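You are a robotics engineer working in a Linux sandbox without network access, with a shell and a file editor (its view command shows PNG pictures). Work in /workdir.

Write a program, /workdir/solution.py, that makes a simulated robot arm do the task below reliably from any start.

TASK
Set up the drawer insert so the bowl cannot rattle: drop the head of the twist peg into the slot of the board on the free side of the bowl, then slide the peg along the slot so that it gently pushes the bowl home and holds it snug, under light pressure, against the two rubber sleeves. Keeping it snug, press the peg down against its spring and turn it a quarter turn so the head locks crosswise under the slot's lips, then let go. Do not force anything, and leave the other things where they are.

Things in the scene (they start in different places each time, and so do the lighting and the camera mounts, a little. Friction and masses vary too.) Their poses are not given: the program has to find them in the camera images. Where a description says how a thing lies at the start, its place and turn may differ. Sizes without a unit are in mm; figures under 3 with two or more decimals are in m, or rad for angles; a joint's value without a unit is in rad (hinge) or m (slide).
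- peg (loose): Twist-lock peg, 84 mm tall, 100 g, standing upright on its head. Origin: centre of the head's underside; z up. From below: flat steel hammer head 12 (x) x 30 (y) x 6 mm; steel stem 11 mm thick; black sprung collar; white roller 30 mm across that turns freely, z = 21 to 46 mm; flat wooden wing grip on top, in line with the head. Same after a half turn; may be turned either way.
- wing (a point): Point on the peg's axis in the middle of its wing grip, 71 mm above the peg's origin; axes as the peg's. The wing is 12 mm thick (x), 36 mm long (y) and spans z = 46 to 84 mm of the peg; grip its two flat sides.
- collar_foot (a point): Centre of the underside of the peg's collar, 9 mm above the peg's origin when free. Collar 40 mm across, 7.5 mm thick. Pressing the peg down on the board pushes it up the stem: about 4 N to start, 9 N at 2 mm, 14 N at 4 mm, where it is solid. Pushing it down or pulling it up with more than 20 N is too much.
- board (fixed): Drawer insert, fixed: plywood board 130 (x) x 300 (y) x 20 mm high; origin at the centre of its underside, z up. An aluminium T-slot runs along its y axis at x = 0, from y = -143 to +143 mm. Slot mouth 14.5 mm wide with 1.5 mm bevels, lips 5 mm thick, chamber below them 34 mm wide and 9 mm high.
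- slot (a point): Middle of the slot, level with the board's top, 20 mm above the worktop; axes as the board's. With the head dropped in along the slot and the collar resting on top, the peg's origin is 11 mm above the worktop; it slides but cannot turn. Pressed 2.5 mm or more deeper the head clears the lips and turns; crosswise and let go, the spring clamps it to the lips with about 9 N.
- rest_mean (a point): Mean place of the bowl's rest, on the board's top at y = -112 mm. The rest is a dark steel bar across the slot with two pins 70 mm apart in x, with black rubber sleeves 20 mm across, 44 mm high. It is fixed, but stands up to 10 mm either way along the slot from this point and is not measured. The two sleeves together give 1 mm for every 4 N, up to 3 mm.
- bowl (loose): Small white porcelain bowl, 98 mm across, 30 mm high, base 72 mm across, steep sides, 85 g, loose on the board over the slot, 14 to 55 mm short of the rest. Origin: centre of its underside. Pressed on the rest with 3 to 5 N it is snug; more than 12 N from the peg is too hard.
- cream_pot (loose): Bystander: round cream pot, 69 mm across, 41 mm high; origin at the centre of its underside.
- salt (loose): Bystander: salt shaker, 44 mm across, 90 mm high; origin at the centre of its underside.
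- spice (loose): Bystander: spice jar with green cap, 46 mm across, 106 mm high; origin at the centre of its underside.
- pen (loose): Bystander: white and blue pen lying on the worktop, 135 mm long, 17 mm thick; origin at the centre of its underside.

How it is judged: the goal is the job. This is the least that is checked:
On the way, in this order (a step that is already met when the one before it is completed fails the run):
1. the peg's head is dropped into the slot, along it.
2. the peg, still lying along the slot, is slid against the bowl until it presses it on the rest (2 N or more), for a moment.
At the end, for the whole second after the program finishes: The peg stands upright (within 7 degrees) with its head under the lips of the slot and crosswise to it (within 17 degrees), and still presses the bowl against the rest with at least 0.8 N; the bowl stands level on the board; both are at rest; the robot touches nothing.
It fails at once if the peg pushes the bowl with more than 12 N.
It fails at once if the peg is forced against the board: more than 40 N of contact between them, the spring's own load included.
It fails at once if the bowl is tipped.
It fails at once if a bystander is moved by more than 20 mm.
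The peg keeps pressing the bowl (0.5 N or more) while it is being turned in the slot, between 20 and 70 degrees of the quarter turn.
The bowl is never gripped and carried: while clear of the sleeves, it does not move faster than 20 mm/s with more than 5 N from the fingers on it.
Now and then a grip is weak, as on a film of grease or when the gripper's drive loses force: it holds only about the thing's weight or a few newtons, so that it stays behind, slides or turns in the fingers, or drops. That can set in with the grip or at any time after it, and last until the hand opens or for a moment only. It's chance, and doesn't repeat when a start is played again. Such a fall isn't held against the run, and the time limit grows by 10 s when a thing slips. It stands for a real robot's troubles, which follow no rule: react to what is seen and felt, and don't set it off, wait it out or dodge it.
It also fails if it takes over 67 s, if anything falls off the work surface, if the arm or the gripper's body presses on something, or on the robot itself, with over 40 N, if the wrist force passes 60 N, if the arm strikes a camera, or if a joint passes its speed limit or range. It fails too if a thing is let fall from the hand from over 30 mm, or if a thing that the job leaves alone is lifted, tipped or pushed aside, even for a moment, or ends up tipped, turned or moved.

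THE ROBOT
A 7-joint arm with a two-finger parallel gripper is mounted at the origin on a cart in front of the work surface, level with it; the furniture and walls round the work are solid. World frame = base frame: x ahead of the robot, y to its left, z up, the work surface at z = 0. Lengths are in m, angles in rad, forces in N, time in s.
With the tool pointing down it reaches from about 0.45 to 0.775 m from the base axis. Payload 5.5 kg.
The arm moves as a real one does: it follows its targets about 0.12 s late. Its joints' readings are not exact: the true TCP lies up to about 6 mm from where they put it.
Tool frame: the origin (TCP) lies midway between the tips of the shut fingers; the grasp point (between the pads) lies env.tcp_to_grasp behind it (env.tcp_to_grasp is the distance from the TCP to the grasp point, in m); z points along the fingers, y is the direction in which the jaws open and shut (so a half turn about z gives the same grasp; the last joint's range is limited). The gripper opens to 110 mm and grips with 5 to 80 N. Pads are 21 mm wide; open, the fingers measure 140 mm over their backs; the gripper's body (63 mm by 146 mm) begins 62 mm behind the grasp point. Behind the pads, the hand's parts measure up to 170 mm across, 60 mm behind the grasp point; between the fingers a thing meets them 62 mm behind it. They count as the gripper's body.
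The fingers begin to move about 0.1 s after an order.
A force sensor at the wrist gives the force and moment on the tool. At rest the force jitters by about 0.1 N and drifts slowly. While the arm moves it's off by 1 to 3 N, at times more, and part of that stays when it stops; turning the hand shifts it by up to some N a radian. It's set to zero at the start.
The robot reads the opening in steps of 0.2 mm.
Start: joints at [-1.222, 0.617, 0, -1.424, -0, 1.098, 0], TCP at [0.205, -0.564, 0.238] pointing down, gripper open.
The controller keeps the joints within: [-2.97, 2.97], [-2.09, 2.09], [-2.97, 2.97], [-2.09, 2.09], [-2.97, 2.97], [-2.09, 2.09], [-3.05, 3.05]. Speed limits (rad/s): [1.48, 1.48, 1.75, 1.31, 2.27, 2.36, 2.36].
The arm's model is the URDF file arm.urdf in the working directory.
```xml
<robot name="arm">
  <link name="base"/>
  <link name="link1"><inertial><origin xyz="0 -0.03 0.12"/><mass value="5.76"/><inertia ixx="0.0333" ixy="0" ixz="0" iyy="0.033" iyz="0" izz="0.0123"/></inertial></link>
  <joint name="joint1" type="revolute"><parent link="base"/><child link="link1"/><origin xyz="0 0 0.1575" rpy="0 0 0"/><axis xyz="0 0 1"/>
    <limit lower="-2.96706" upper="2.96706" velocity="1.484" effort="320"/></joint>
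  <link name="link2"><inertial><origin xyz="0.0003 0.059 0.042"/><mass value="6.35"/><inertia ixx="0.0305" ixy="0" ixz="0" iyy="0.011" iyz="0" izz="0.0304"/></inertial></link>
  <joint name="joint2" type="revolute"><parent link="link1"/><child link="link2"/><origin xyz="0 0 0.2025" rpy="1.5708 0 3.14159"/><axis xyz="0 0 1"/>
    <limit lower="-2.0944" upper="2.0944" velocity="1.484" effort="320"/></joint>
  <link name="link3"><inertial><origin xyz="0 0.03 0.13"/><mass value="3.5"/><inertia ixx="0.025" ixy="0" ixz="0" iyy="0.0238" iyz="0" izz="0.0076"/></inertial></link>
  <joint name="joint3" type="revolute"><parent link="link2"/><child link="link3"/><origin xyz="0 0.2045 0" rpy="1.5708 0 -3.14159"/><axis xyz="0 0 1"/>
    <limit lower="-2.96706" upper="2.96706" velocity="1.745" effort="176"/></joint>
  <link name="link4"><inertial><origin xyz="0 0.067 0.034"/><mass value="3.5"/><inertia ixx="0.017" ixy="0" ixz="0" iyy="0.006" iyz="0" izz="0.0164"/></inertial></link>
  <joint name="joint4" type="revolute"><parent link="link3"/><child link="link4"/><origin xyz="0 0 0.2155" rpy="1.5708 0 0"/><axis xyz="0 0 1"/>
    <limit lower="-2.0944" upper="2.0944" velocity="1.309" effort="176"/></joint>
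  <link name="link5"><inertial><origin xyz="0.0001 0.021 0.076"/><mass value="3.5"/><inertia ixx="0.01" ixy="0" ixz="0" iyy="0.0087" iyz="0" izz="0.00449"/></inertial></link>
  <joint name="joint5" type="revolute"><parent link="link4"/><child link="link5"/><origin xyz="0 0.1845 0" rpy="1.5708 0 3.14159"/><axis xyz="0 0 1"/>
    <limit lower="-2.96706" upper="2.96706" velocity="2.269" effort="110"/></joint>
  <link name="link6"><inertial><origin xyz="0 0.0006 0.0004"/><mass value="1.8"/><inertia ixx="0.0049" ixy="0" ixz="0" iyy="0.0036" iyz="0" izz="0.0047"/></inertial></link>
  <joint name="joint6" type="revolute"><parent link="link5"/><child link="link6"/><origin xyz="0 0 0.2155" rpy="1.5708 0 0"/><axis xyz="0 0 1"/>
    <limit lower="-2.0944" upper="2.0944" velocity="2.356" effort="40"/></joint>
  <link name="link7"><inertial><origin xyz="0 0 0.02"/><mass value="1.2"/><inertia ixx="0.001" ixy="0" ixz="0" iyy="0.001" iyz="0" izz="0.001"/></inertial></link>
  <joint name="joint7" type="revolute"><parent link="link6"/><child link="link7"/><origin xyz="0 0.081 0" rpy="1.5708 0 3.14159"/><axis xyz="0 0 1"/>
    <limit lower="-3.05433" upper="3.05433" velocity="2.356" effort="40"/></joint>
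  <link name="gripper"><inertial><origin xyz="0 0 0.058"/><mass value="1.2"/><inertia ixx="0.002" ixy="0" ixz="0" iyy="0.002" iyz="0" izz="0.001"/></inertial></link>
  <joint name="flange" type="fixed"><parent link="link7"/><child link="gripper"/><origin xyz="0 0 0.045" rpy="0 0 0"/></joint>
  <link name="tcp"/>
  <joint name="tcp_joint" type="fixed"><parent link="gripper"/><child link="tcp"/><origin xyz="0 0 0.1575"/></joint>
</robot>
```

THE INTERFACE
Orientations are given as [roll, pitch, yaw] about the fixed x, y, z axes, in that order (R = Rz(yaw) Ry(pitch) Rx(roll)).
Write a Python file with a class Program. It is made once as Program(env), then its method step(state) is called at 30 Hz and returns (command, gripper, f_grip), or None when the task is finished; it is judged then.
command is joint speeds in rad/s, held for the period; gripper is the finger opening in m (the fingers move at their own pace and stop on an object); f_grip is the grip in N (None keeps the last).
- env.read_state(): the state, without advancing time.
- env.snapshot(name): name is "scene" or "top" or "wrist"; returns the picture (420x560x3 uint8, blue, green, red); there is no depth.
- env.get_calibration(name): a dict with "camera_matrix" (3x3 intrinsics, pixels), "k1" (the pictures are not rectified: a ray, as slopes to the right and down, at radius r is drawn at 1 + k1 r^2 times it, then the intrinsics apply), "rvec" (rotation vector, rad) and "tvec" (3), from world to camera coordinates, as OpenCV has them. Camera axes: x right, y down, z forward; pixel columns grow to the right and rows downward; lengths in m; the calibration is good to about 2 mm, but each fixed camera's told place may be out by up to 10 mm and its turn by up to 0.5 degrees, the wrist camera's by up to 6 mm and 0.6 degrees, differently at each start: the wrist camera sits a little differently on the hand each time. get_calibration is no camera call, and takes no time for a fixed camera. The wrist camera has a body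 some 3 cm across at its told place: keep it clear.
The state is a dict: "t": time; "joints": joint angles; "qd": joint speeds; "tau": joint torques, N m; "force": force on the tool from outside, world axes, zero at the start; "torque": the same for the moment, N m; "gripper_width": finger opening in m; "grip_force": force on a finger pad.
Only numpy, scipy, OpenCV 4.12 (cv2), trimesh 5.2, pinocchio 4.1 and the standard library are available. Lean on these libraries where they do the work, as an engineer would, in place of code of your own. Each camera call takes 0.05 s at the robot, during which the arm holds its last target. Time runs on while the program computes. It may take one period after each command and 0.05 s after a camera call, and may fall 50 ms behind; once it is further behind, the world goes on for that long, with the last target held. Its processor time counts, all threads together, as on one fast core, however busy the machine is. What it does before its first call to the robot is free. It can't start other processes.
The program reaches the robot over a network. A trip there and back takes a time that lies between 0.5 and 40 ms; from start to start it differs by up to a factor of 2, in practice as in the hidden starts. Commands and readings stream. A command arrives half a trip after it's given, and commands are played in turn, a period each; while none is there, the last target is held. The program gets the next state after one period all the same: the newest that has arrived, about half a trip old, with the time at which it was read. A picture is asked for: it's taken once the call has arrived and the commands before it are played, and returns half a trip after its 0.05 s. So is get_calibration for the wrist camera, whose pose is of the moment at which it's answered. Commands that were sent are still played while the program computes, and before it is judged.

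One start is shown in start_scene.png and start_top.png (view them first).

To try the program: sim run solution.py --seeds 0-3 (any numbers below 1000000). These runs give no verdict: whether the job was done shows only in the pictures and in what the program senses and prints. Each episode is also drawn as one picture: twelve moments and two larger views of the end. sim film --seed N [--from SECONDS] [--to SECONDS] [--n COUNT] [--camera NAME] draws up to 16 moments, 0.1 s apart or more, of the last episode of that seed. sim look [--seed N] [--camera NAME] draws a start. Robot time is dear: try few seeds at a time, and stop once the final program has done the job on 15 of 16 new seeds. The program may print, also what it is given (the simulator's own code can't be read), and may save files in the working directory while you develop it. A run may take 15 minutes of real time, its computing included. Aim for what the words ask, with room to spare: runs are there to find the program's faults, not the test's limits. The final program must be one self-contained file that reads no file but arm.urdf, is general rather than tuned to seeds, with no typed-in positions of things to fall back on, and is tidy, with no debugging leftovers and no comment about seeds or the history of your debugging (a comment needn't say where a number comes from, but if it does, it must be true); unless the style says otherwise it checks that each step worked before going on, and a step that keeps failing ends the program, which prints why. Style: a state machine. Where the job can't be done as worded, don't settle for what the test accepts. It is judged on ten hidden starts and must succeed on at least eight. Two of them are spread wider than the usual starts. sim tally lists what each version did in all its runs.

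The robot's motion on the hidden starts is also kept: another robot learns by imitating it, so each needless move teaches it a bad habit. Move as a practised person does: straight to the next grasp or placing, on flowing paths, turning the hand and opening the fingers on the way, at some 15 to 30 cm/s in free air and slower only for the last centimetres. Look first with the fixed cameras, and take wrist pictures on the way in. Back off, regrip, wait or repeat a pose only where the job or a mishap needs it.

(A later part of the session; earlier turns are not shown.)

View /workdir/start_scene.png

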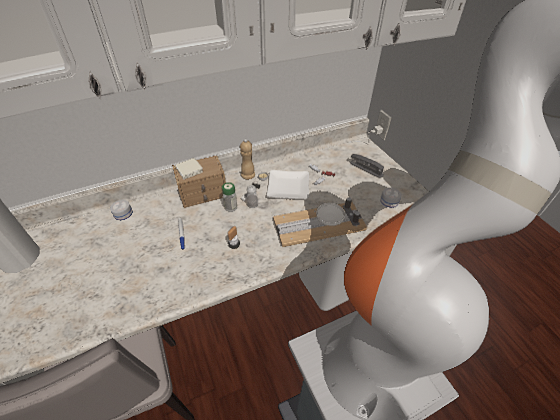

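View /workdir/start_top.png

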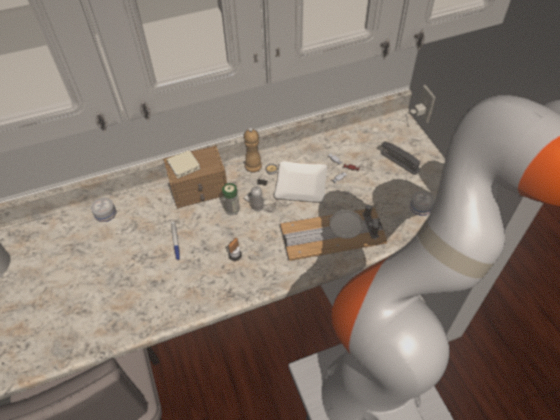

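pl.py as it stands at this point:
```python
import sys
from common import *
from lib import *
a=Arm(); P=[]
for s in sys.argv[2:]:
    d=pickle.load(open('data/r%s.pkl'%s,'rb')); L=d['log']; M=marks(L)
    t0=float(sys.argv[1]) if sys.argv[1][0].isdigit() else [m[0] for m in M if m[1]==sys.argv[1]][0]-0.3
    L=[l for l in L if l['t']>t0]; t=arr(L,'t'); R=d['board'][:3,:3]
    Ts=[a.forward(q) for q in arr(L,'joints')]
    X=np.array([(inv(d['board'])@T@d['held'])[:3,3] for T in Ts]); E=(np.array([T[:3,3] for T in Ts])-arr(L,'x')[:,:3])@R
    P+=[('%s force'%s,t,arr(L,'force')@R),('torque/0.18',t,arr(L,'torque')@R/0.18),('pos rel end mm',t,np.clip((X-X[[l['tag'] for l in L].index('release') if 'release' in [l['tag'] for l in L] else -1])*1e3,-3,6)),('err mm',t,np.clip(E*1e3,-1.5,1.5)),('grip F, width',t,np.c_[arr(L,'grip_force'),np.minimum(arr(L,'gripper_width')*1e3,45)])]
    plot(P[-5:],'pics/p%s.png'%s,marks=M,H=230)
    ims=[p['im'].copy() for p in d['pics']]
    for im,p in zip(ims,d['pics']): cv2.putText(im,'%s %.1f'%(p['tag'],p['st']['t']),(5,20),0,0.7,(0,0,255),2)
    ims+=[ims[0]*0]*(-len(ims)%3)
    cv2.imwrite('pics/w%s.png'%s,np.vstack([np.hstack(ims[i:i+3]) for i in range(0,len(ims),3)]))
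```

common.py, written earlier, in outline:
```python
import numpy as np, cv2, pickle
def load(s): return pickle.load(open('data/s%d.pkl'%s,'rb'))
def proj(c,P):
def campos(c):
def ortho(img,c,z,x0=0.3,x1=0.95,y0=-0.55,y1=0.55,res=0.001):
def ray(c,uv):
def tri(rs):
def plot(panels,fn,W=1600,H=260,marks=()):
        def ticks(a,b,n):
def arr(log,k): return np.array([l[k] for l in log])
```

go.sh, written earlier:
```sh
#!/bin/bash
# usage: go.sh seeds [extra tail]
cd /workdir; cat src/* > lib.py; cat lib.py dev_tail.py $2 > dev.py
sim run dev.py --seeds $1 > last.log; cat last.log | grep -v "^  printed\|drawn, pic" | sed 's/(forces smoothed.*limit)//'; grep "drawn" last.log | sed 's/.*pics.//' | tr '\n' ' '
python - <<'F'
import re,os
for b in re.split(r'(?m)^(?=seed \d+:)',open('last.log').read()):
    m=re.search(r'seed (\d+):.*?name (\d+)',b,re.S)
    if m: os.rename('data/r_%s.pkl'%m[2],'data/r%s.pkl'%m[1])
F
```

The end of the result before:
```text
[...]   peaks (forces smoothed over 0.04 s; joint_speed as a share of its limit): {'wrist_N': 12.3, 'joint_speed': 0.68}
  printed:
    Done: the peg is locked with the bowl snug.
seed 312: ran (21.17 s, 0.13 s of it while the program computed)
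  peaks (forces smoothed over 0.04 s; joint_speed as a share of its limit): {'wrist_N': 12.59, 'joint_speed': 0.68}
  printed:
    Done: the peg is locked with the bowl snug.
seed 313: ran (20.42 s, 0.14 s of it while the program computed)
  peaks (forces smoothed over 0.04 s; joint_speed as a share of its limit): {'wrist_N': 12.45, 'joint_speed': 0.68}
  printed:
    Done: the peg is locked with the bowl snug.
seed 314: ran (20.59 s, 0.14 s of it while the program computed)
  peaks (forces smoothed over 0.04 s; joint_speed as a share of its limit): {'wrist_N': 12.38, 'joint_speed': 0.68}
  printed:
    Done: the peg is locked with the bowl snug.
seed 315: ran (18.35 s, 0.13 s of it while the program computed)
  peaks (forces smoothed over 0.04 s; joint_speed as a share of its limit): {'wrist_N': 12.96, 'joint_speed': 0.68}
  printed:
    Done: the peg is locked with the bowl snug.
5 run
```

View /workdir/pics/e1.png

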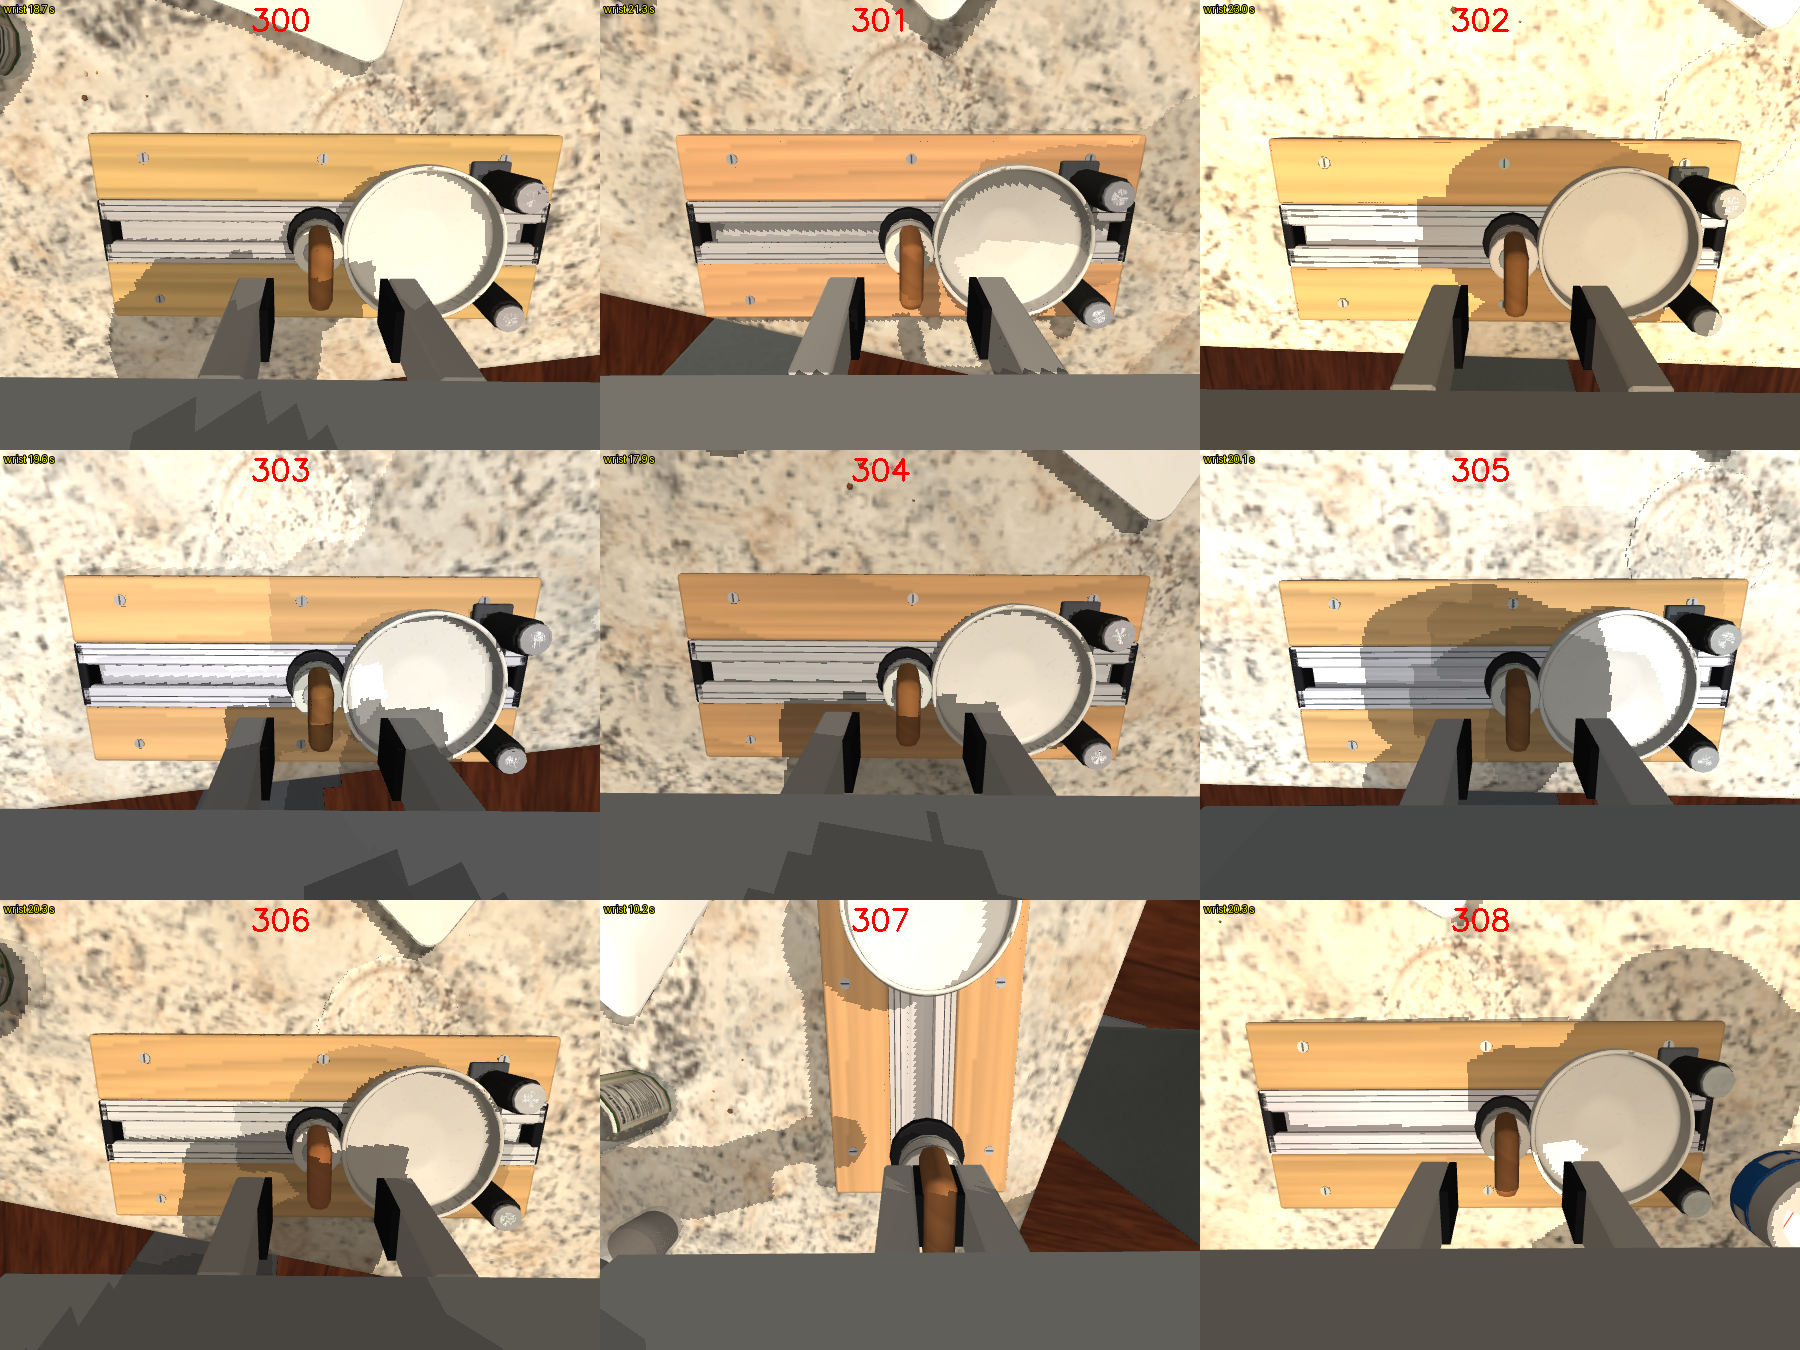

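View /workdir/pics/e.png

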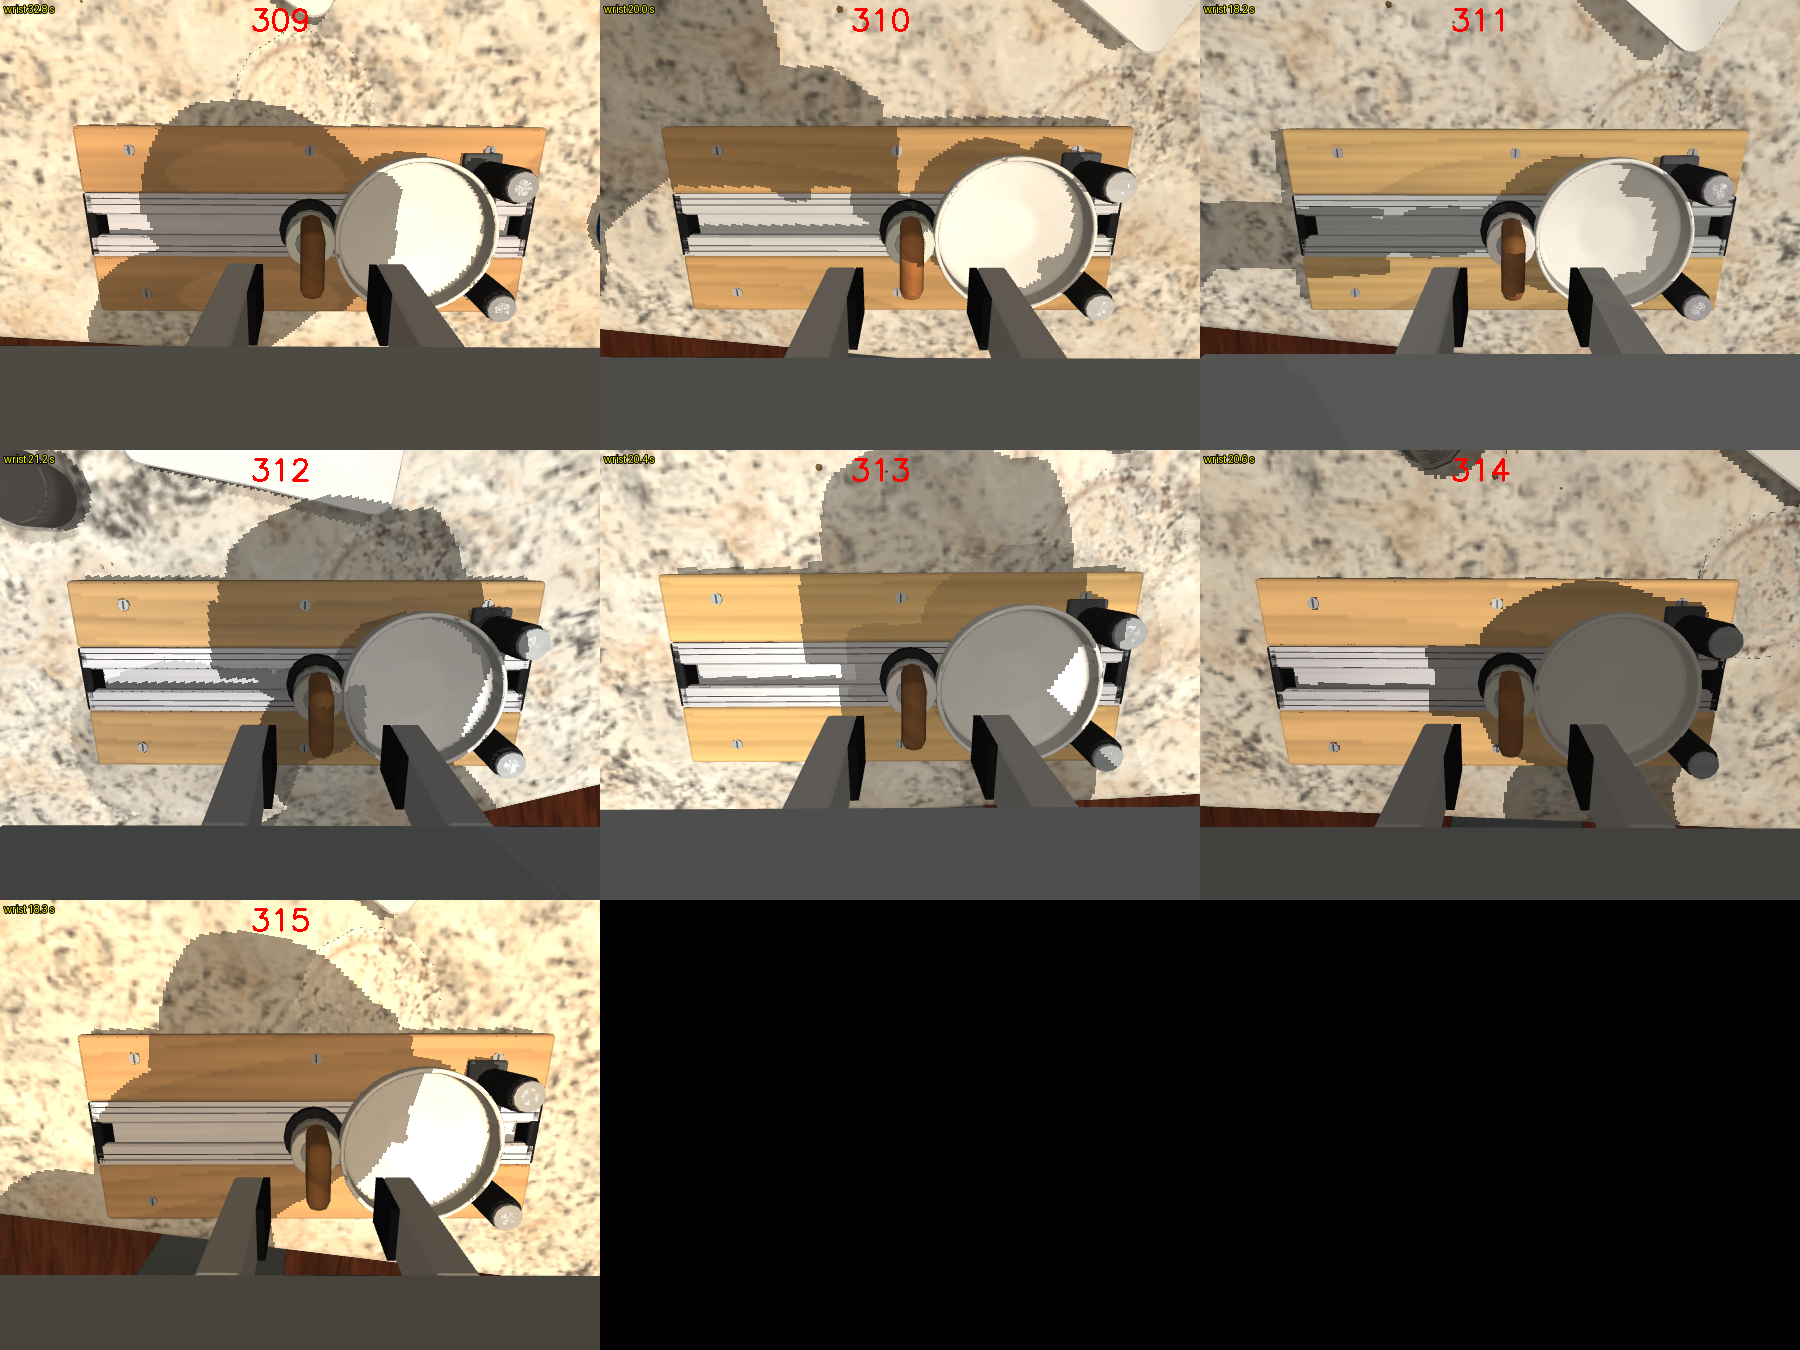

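```bash
cd /workdir && sim film --seed 309 --from 12 --to 27 --n 16 --camera wrist; ./go.sh 307 | head -24; python pl.py reach 307
```

```text
picture: /workdir/pics/part_5_309.png
seed 307: ran (25.24 s, 0.18 s of it while the program computed)
  peaks : {'wrist_N': 4.13, 'joint_speed': 0.49}
    0.00 -> reach
    2.67   along 0.9359 [ -1.9499 -63.7397]
    2.76   along 0.1413 [   0.     -116.2646]
    2.76 flyover 0.471 -0.0637 9 coarse yaw 0.8378
    3.83 peg 1.0 [ 0.4967  0.1975 -0.0062] 0.7723
    3.83 -> grasp
    4.47 peg 0.991 [ 0.4969  0.1974 -0.0055] 0.768
    5.16 -> carry
    6.62   held 1.0 [-0.1437 -0.0434 54.7102] -0.0
    6.62   along 0.759 [ -1.7815 -64.4992]
    6.62 slot 0.8049 [ 0.4715 -0.0461 -0.0052] -0.0645
    6.62 -> aim
    7.01 -> insert
    8.41 seated [ 0.0274 14.4816 11.5647]
    8.44   held 0.9863 [ 0.0338 -0.0984 55.2571] -0.0
    8.44 -> push
    16.89 snug [ -0.0585 -19.5427  12.226 ] -19.04 [0.0826 0.1417 0.7801 0.0022]
    16.9 s, push: the peg does not get the bowl snug; going on with regrip.
    16.89 -> regrip
    17.29 regrip 0.9535 [  0.5052 -19.5975  10.782 ] -0.5142
    18.04   held 1.0 [ 0.0004 -0.0434 54.7727] 0.0
    18.04 -> resume
```

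View /workdir/pics/w307.png

View /workdir/pics/part_5_309.png

```bash
cd /workdir && sed -n 25,80p last.log
```

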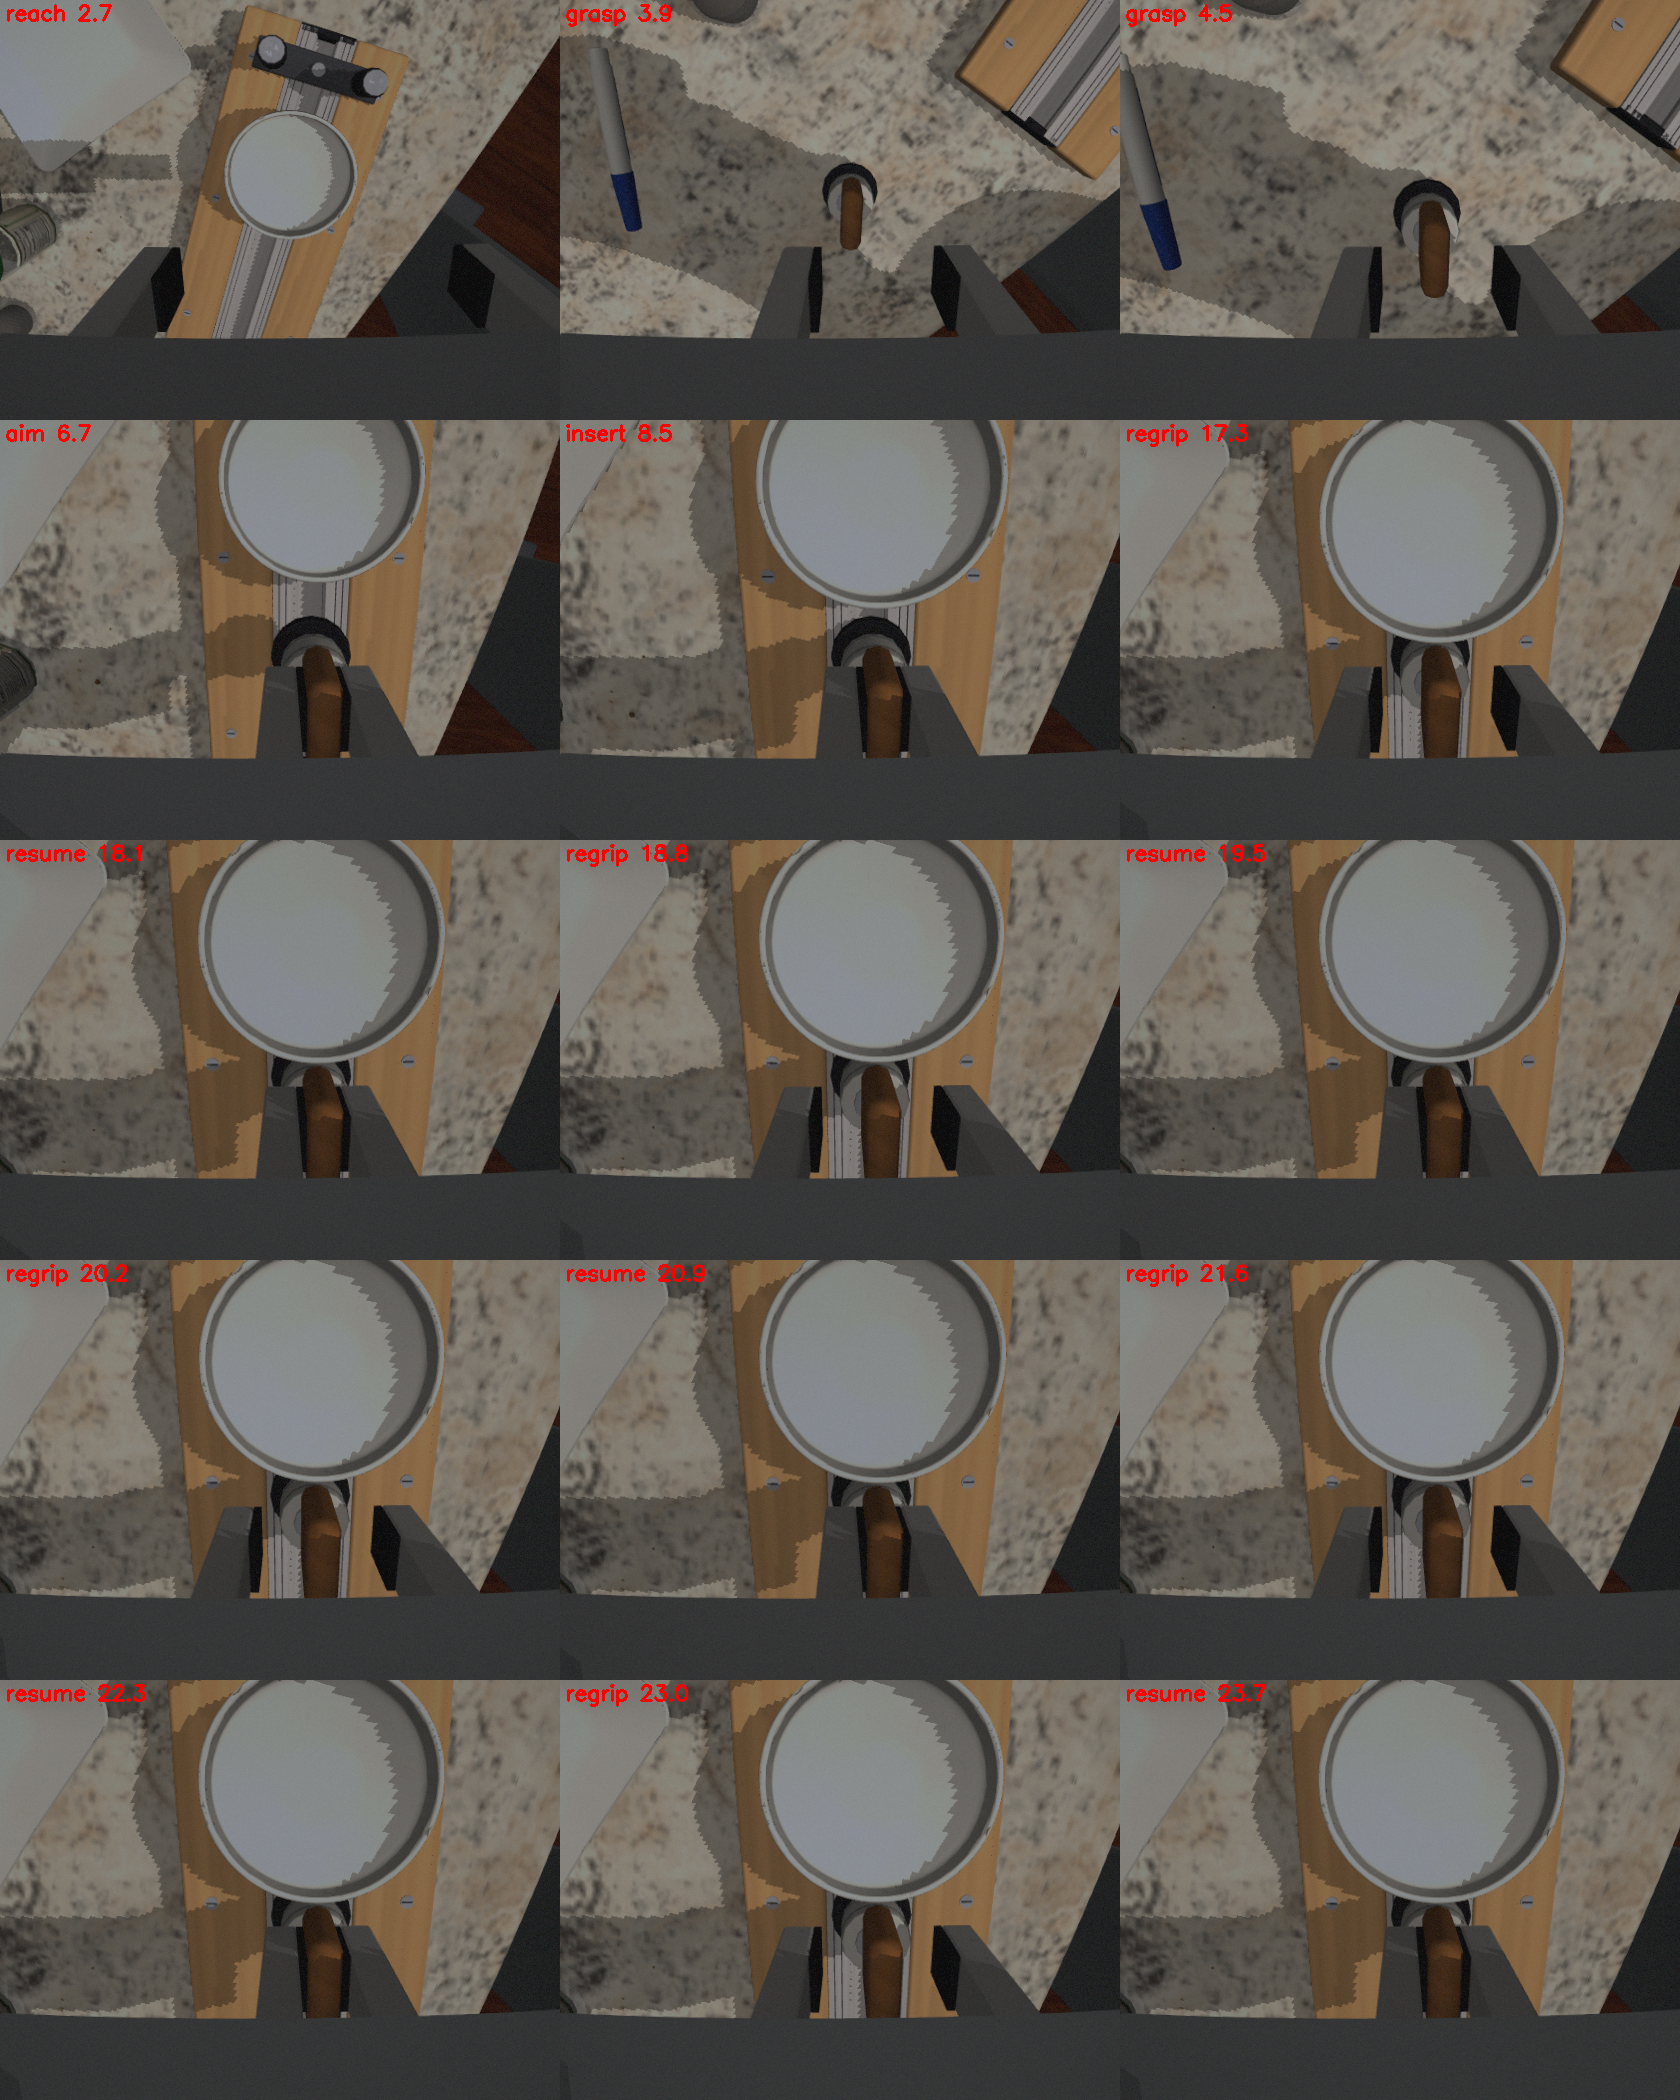

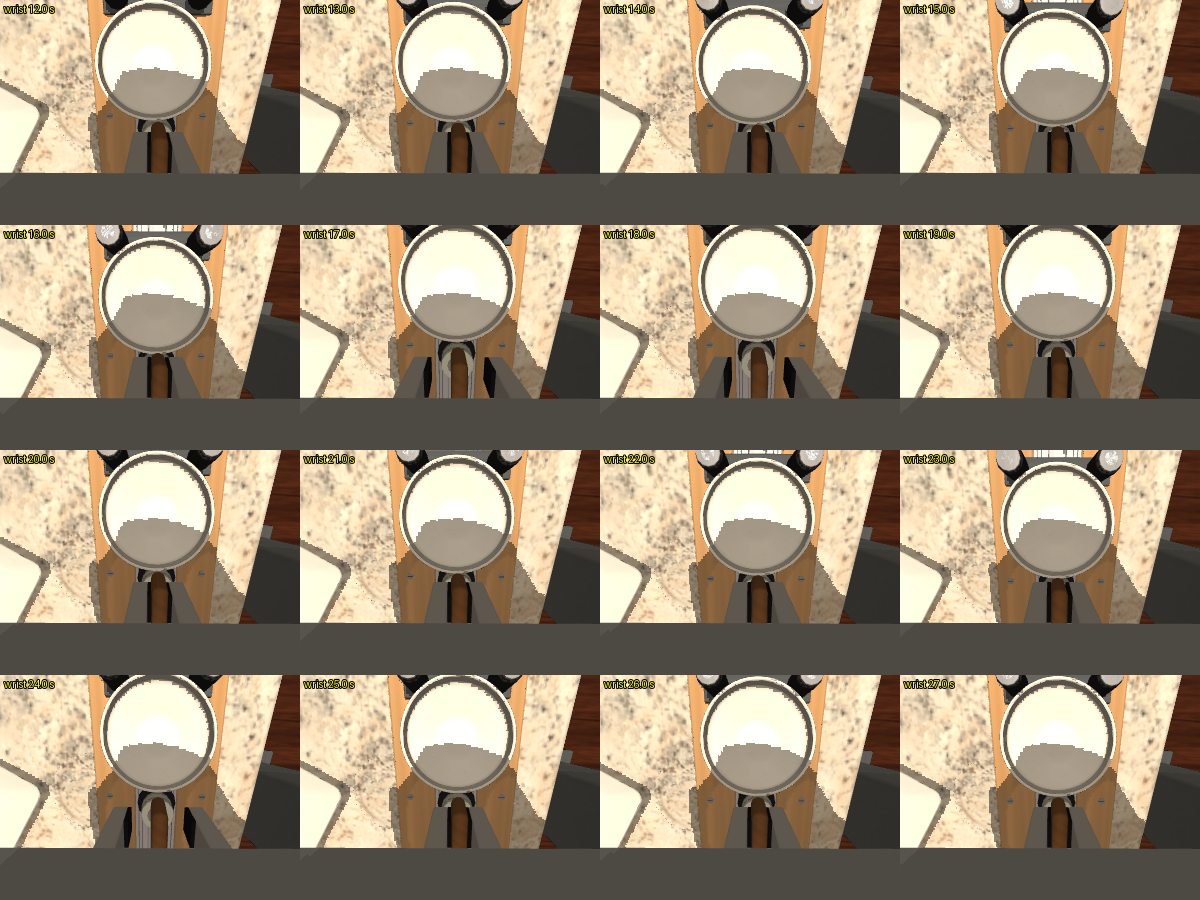

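```text
    18.04 -> resume
    18.37 snug [  0.1061 -19.5604  11.8384] -19.0577 [-0.0175  0.0297 -0.0338  0.0043]
    18.4 s, push: the peg does not get the bowl snug; going on with regrip.
    18.37 -> regrip
    18.77 regrip 0.931 [  0.5652 -19.4129  10.6934] -0.1977
    19.48   held 1.0 [-0.2233 -0.0579 54.6798] -0.0
    19.48 -> resume
    19.77 snug [  0.1781 -19.6308  11.7018] -19.1282 [-0.0208  0.0186 -0.2127  0.0009]
    19.8 s, push: the peg does not get the bowl snug; going on with regrip.
    19.77 -> regrip
    20.17 regrip 0.9432 [  0.6328 -19.4724  10.7765] -0.1784
    20.88   held 0.973 [-0.0709 -0.0842 54.7575] -0.0
    20.88 -> resume
    21.17 snug [  0.1904 -19.5585  11.6835] -19.1282 [ 0.0175  0.0653  0.0018 -0.0044]
    21.2 s, push: the peg does not get the bowl snug; going on with regrip.
    21.17 -> regrip
    21.57 regrip 0.9885 [ -0.0198 -19.739   11.2522] -0.0341
    22.25   held 1.0 [ 0.0734 -0.0423 55.2365] 0.0
    22.25 -> resume
    22.53 snug [ -0.062  -19.606   11.6954] -19.1282 [-0.0278  0.0202  0.1213  0.0015]
    22.5 s, push: the peg does not get the bowl snug; going on with regrip.
    22.53 -> regrip
    22.93 regrip 0.9545 [ -0.0072 -19.7541  11.2564] 0.038
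    23.66   held 1.0 [ 0.0055 -0.0542 55.2575] -0.0
    23.66 -> resume
    Gave up in push: it keeps going wrong (the peg does not get the bowl snug).
    23.94 -> push
    name 400463
seed 307 drawn, picture: /workdir/pics/film_118_307.png
1 run
```

```bash
cd /workdir && cat > t17.py <<'E'
from common import *
from lib import *
np.set_printoptions(precision=4,suppress=True)
r=pickle.load(open('data/r307.pkl','rb')); vs=[View(im,c,calibration_pose(c)) for n,im,st,c in r['raw'][:2]]
b=find_board(vs); print(b[:3,3],np.degrees(yaw_of(b)), r['board'][:3,3])
rows=[]
for v in vs:
    o=np.dstack([v.plan(v.image[...,k].astype(np.float32),BOARD_TOP) for k in range(3)]).astype(np.uint8)
    w=cv2.cvtColor((np.clip(v.plan(v.warm,BOARD_TOP),0,.4)*637).astype(np.uint8),cv2.COLOR_GRAY2BGR)
    o=[cv2.resize(x,None,fx=2.4,fy=2.4) for x in (o,w)]
    c=apply(b,[(-.065,-.15,0),(.065,-.15,0),(.065,.15,0),(-.065,.15,0)])[:,:2]
    for x in o: cv2.polylines(x,[np.round((c-GRID[0,0])/CELL*2.4)[:,::-1].astype(np.int32)],True,(0,0,255))
    rows.append(np.hstack([x[::-1,::-1] for x in o]))
p=r['pics'][0]; v=View(p['im'],r['lens'],p['tool']@r['mount']); im=p['im'].copy()
for u in v.project(outline(v,b,BOARD)[:,0],b): cv2.circle(im,tuple(np.round(u).astype(int).tolist()),1,(0,0,255),-1)
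row=np.hstack([vs[0].image,vs[1].image,im]); rows.append(np.pad(row,((0,0),(0,rows[0].shape[1]-row.shape[1]),(0,0))))
cv2.imwrite('pics/a.png',np.vstack(rows))
E
python t17.py
```

View /workdir/pics/a.png

```text
[ 0.474 -0.051  0.   ] 13.500000000000002 [ 0.4715 -0.0461 -0.0052]
```

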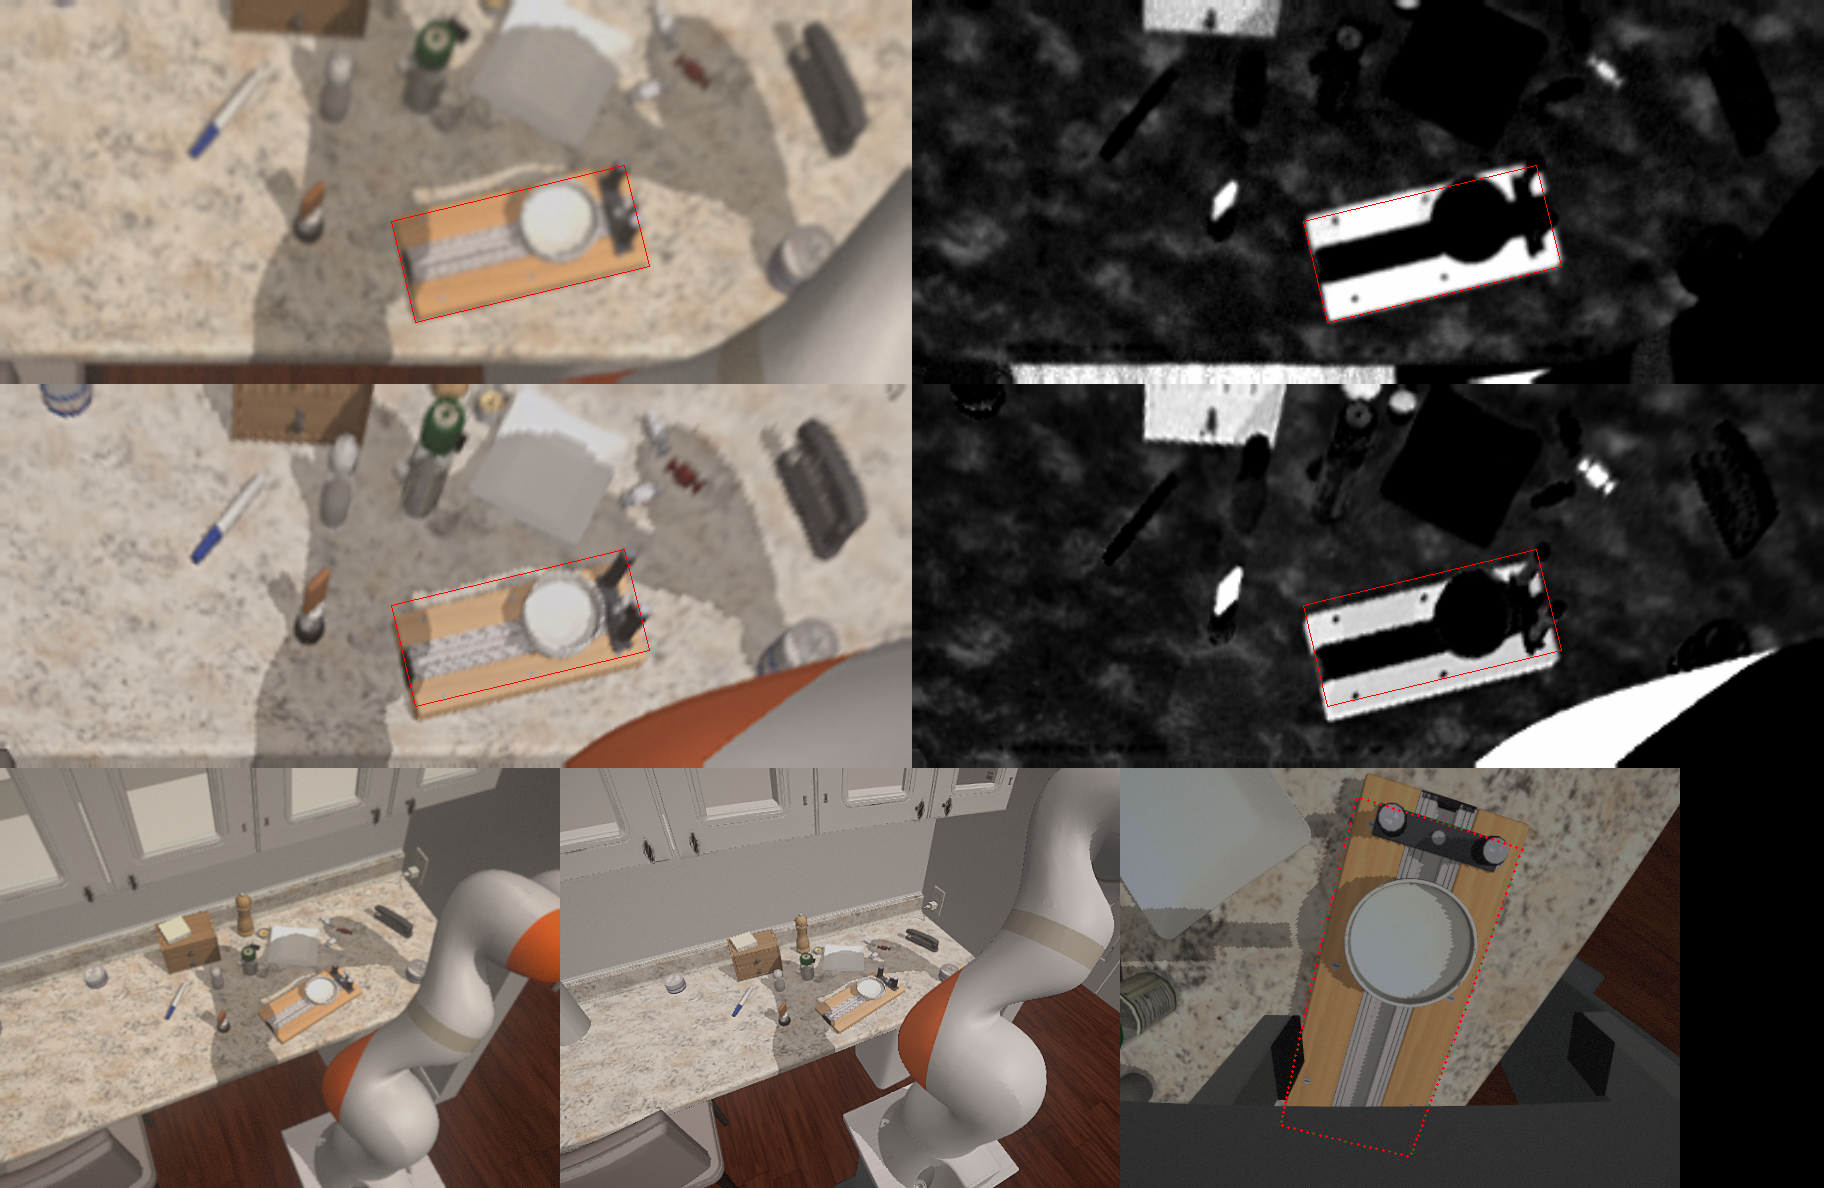

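```bash
cd /workdir && cat > t18.py <<'E'
from common import *
from lib import *
import glob,re
np.set_printoptions(precision=1,suppress=True)
ims=[]
for f in sorted(glob.glob('data/r[0-9]*.pkl'),key=lambda f:int(re.findall(r'\d+',f)[0])):
    r=pickle.load(open(f,'rb'))
    if 'notes' not in r or 'raw' not in r: continue
    vs=[View(im,c,calibration_pose(c)) for n,im,st,c in r['raw'][:2]]
    b=find_board(vs); p=find_peg(vs,b); pn=[n for n in r['notes'] if n[1]=='peg']
    b1,b2=[find_board([v]) for v in vs]
    print(f,'board',apply(inv(b),r['board'][:3,3])*1e3,'top/scene',[None if x is None else apply(inv(b),x[:3,3])[:2]*1e3 for x in (b1,b2)],'peg',(pn[1][3]-p[:3,3])@b[:3,:3]*1e3 if len(pn)>1 else '')
    if '307' in f:
        for q in r['pics'][:6]:
            v=View(q['im'],r['lens'],q['tool']@r['mount']); im=q['im'].copy()
            for u in v.project(outline(v,b,BOARD)[:,0],b): cv2.circle(im,tuple(np.round(u).astype(int).tolist()),1,(0,0,255),-1)
            for u in v.project(outline(v,p,WING)[:,0],p): cv2.circle(im,tuple(np.round(u).astype(int).tolist()),1,(0,255,0),-1)
            ims.append(im)
cv2.imwrite('pics/a.png',np.vstack([np.hstack(ims[:3]),np.hstack(ims[3:6])]))
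E
python t18.py
```

View /workdir/pics/a.png

```text
data/r0.pkl board [ 2.9 -0.3 -5.3] top/scene [array([ 3.8, -1.9]), array([-6.6,  1. ])] peg [ 0.9 -0.2 -4.4]
data/r1.pkl board [  4.4 -18.7  -5.4] top/scene [array([-2.1,  3.7]), array([ 5. , -4.5])] peg [  3.6 -11.7  -5.3]
data/r2.pkl board [-5.1 -6.6 -5.7] top/scene [array([ 3.7, -2.1]), array([-20.5,   6.9])] peg [ 2.2 -8.7 -6.8]
data/r3.pkl board [-3.9 -0.  -5.5] top/scene [array([-0.2, -3. ]), array([-2.5,  9.1])] peg [ 1.4 -1.7 -6.1]
data/r4.pkl board [16.2 -1.2 -5.5] top/scene [array([-2.9, -0.8]), array([8.7, 2.3])] peg [11.9 -1.3 -5.3]
data/r5.pkl board [ 5.9 -5.  -5.6] top/scene [array([-2.6, -3.4]), array([8.9, 1.2])] peg [ 2.3 -2.9 -5.5]
data/r6.pkl board [-2.9 -3.9 -5.6] top/scene [array([-0.,  0.]), array([5.5, 6.5])] peg [-3.5 -5.8 -5.4]
data/r7.pkl board [-1.2 -7.8 -5.6] top/scene [array([ 3.4, -2.5]), array([-15.3,   0.6])] peg [ 4.8 -5.7 -5.7]
data/r8.pkl board [-0.6 -0.5 -5.6] top/scene [array([-3.4, -2.5]), array([9.4, 1.6])] peg [-3.9  1.6 -6.7]
data/r9.pkl board [ -1.3 -10.3  -5.5] top/scene [array([ 8.4, -4.4]), array([-5.5,  3.9])] peg [-2.7 -7.3 -5.4]
data/r10.pkl board [ 8.4 -5.9 -5.3] top/scene [array([0., 0.]), array([5.8, 1.4])] peg [ 3.8 -5.9 -5. ]
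data/r11.pkl board [15.1 -1.3 -5.8] top/scene [array([0., 0.]), array([5.8, 1.7])] peg [13.3  0.5 -8.3]
data/r12.pkl board [ 3.8 -5.4 -5.6] top/scene [array([-0.6,  2.9]), array([ 0.6, -2.9])] peg [ 2.4 -3.8 -4.8]
data/r13.pkl board [-5.4 -5.6 -5.4] top/scene [array([5.5, 3.9]), array([-8.9, -1.4])] peg [-3.2 -6.6 -4.8]
data/r14.pkl board [ -3.5 -18.6  -5.5] top/scene [array([0., 0.]), array([-3.6, -2.3])] peg [ -0.8 -16.2  -4.5]
data/r15.pkl board [ 3.6  1.5 -9.3] top/scene [array([2. , 3.7]), array([-4. , -7.5])] peg [ 6.1 -2.4 -8. ]
data/r16.pkl board [ 6.   1.5 -5.7] top/scene [array([ 0.3, -3. ]), array([-1.6, 14.9])] peg [ 6.2 -2.8 -5.3]
data/r17.pkl board [ 12.5 -12.3  -5.5] top/scene [array([-2.7, -3.3]), array([20.9,  2.2])] peg [ 5.6 -9.1 -5.8]
data/r18.pkl board [ 8.5 -6.4 -5.6] top/scene [array([-0.8,  2.9]), array([ 3.7, -2.1])] peg [ 5.9 -4.4 -7.1]
data/r19.pkl board [  6.6 -12.7  -5.9] top/scene [array([7.1, 8.1]), array([-5.8, -1.6])] peg [  9.3 -11.8  -6.7]
data/r20.pkl board [-3.7  3.5 -5. ] top/scene [array([-0.1, -3. ]), array([0., 0.])] peg [ 0.2  4.4 -5.7]
data/r21.pkl board [ -9.6 -11.   -5.8] top/scene [array([2.1, 3.7]), array([-4.2, -7.3])] peg [-9.8 -8.8 -5.9]
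data/r204.pkl board [-0.1  1.3 -5.3] top/scene [array([ 6.4, -1.9]), array([-9.4,  1.3])] peg [ 0.3  3.8 -5.2]
data/r206.pkl board [ 9.5 -4.  -5.7] top/scene [array([3. , 0.3]), array([-0.3,  3. ])] peg [11.9 -2.5 -6.7]
data/r307.pkl board [-1.3  5.3 -5.2] top/scene [array([ 2.9, -0.7]), array([-14.6,   3.5])] peg [  4.2 -14.9  -5.5]
```

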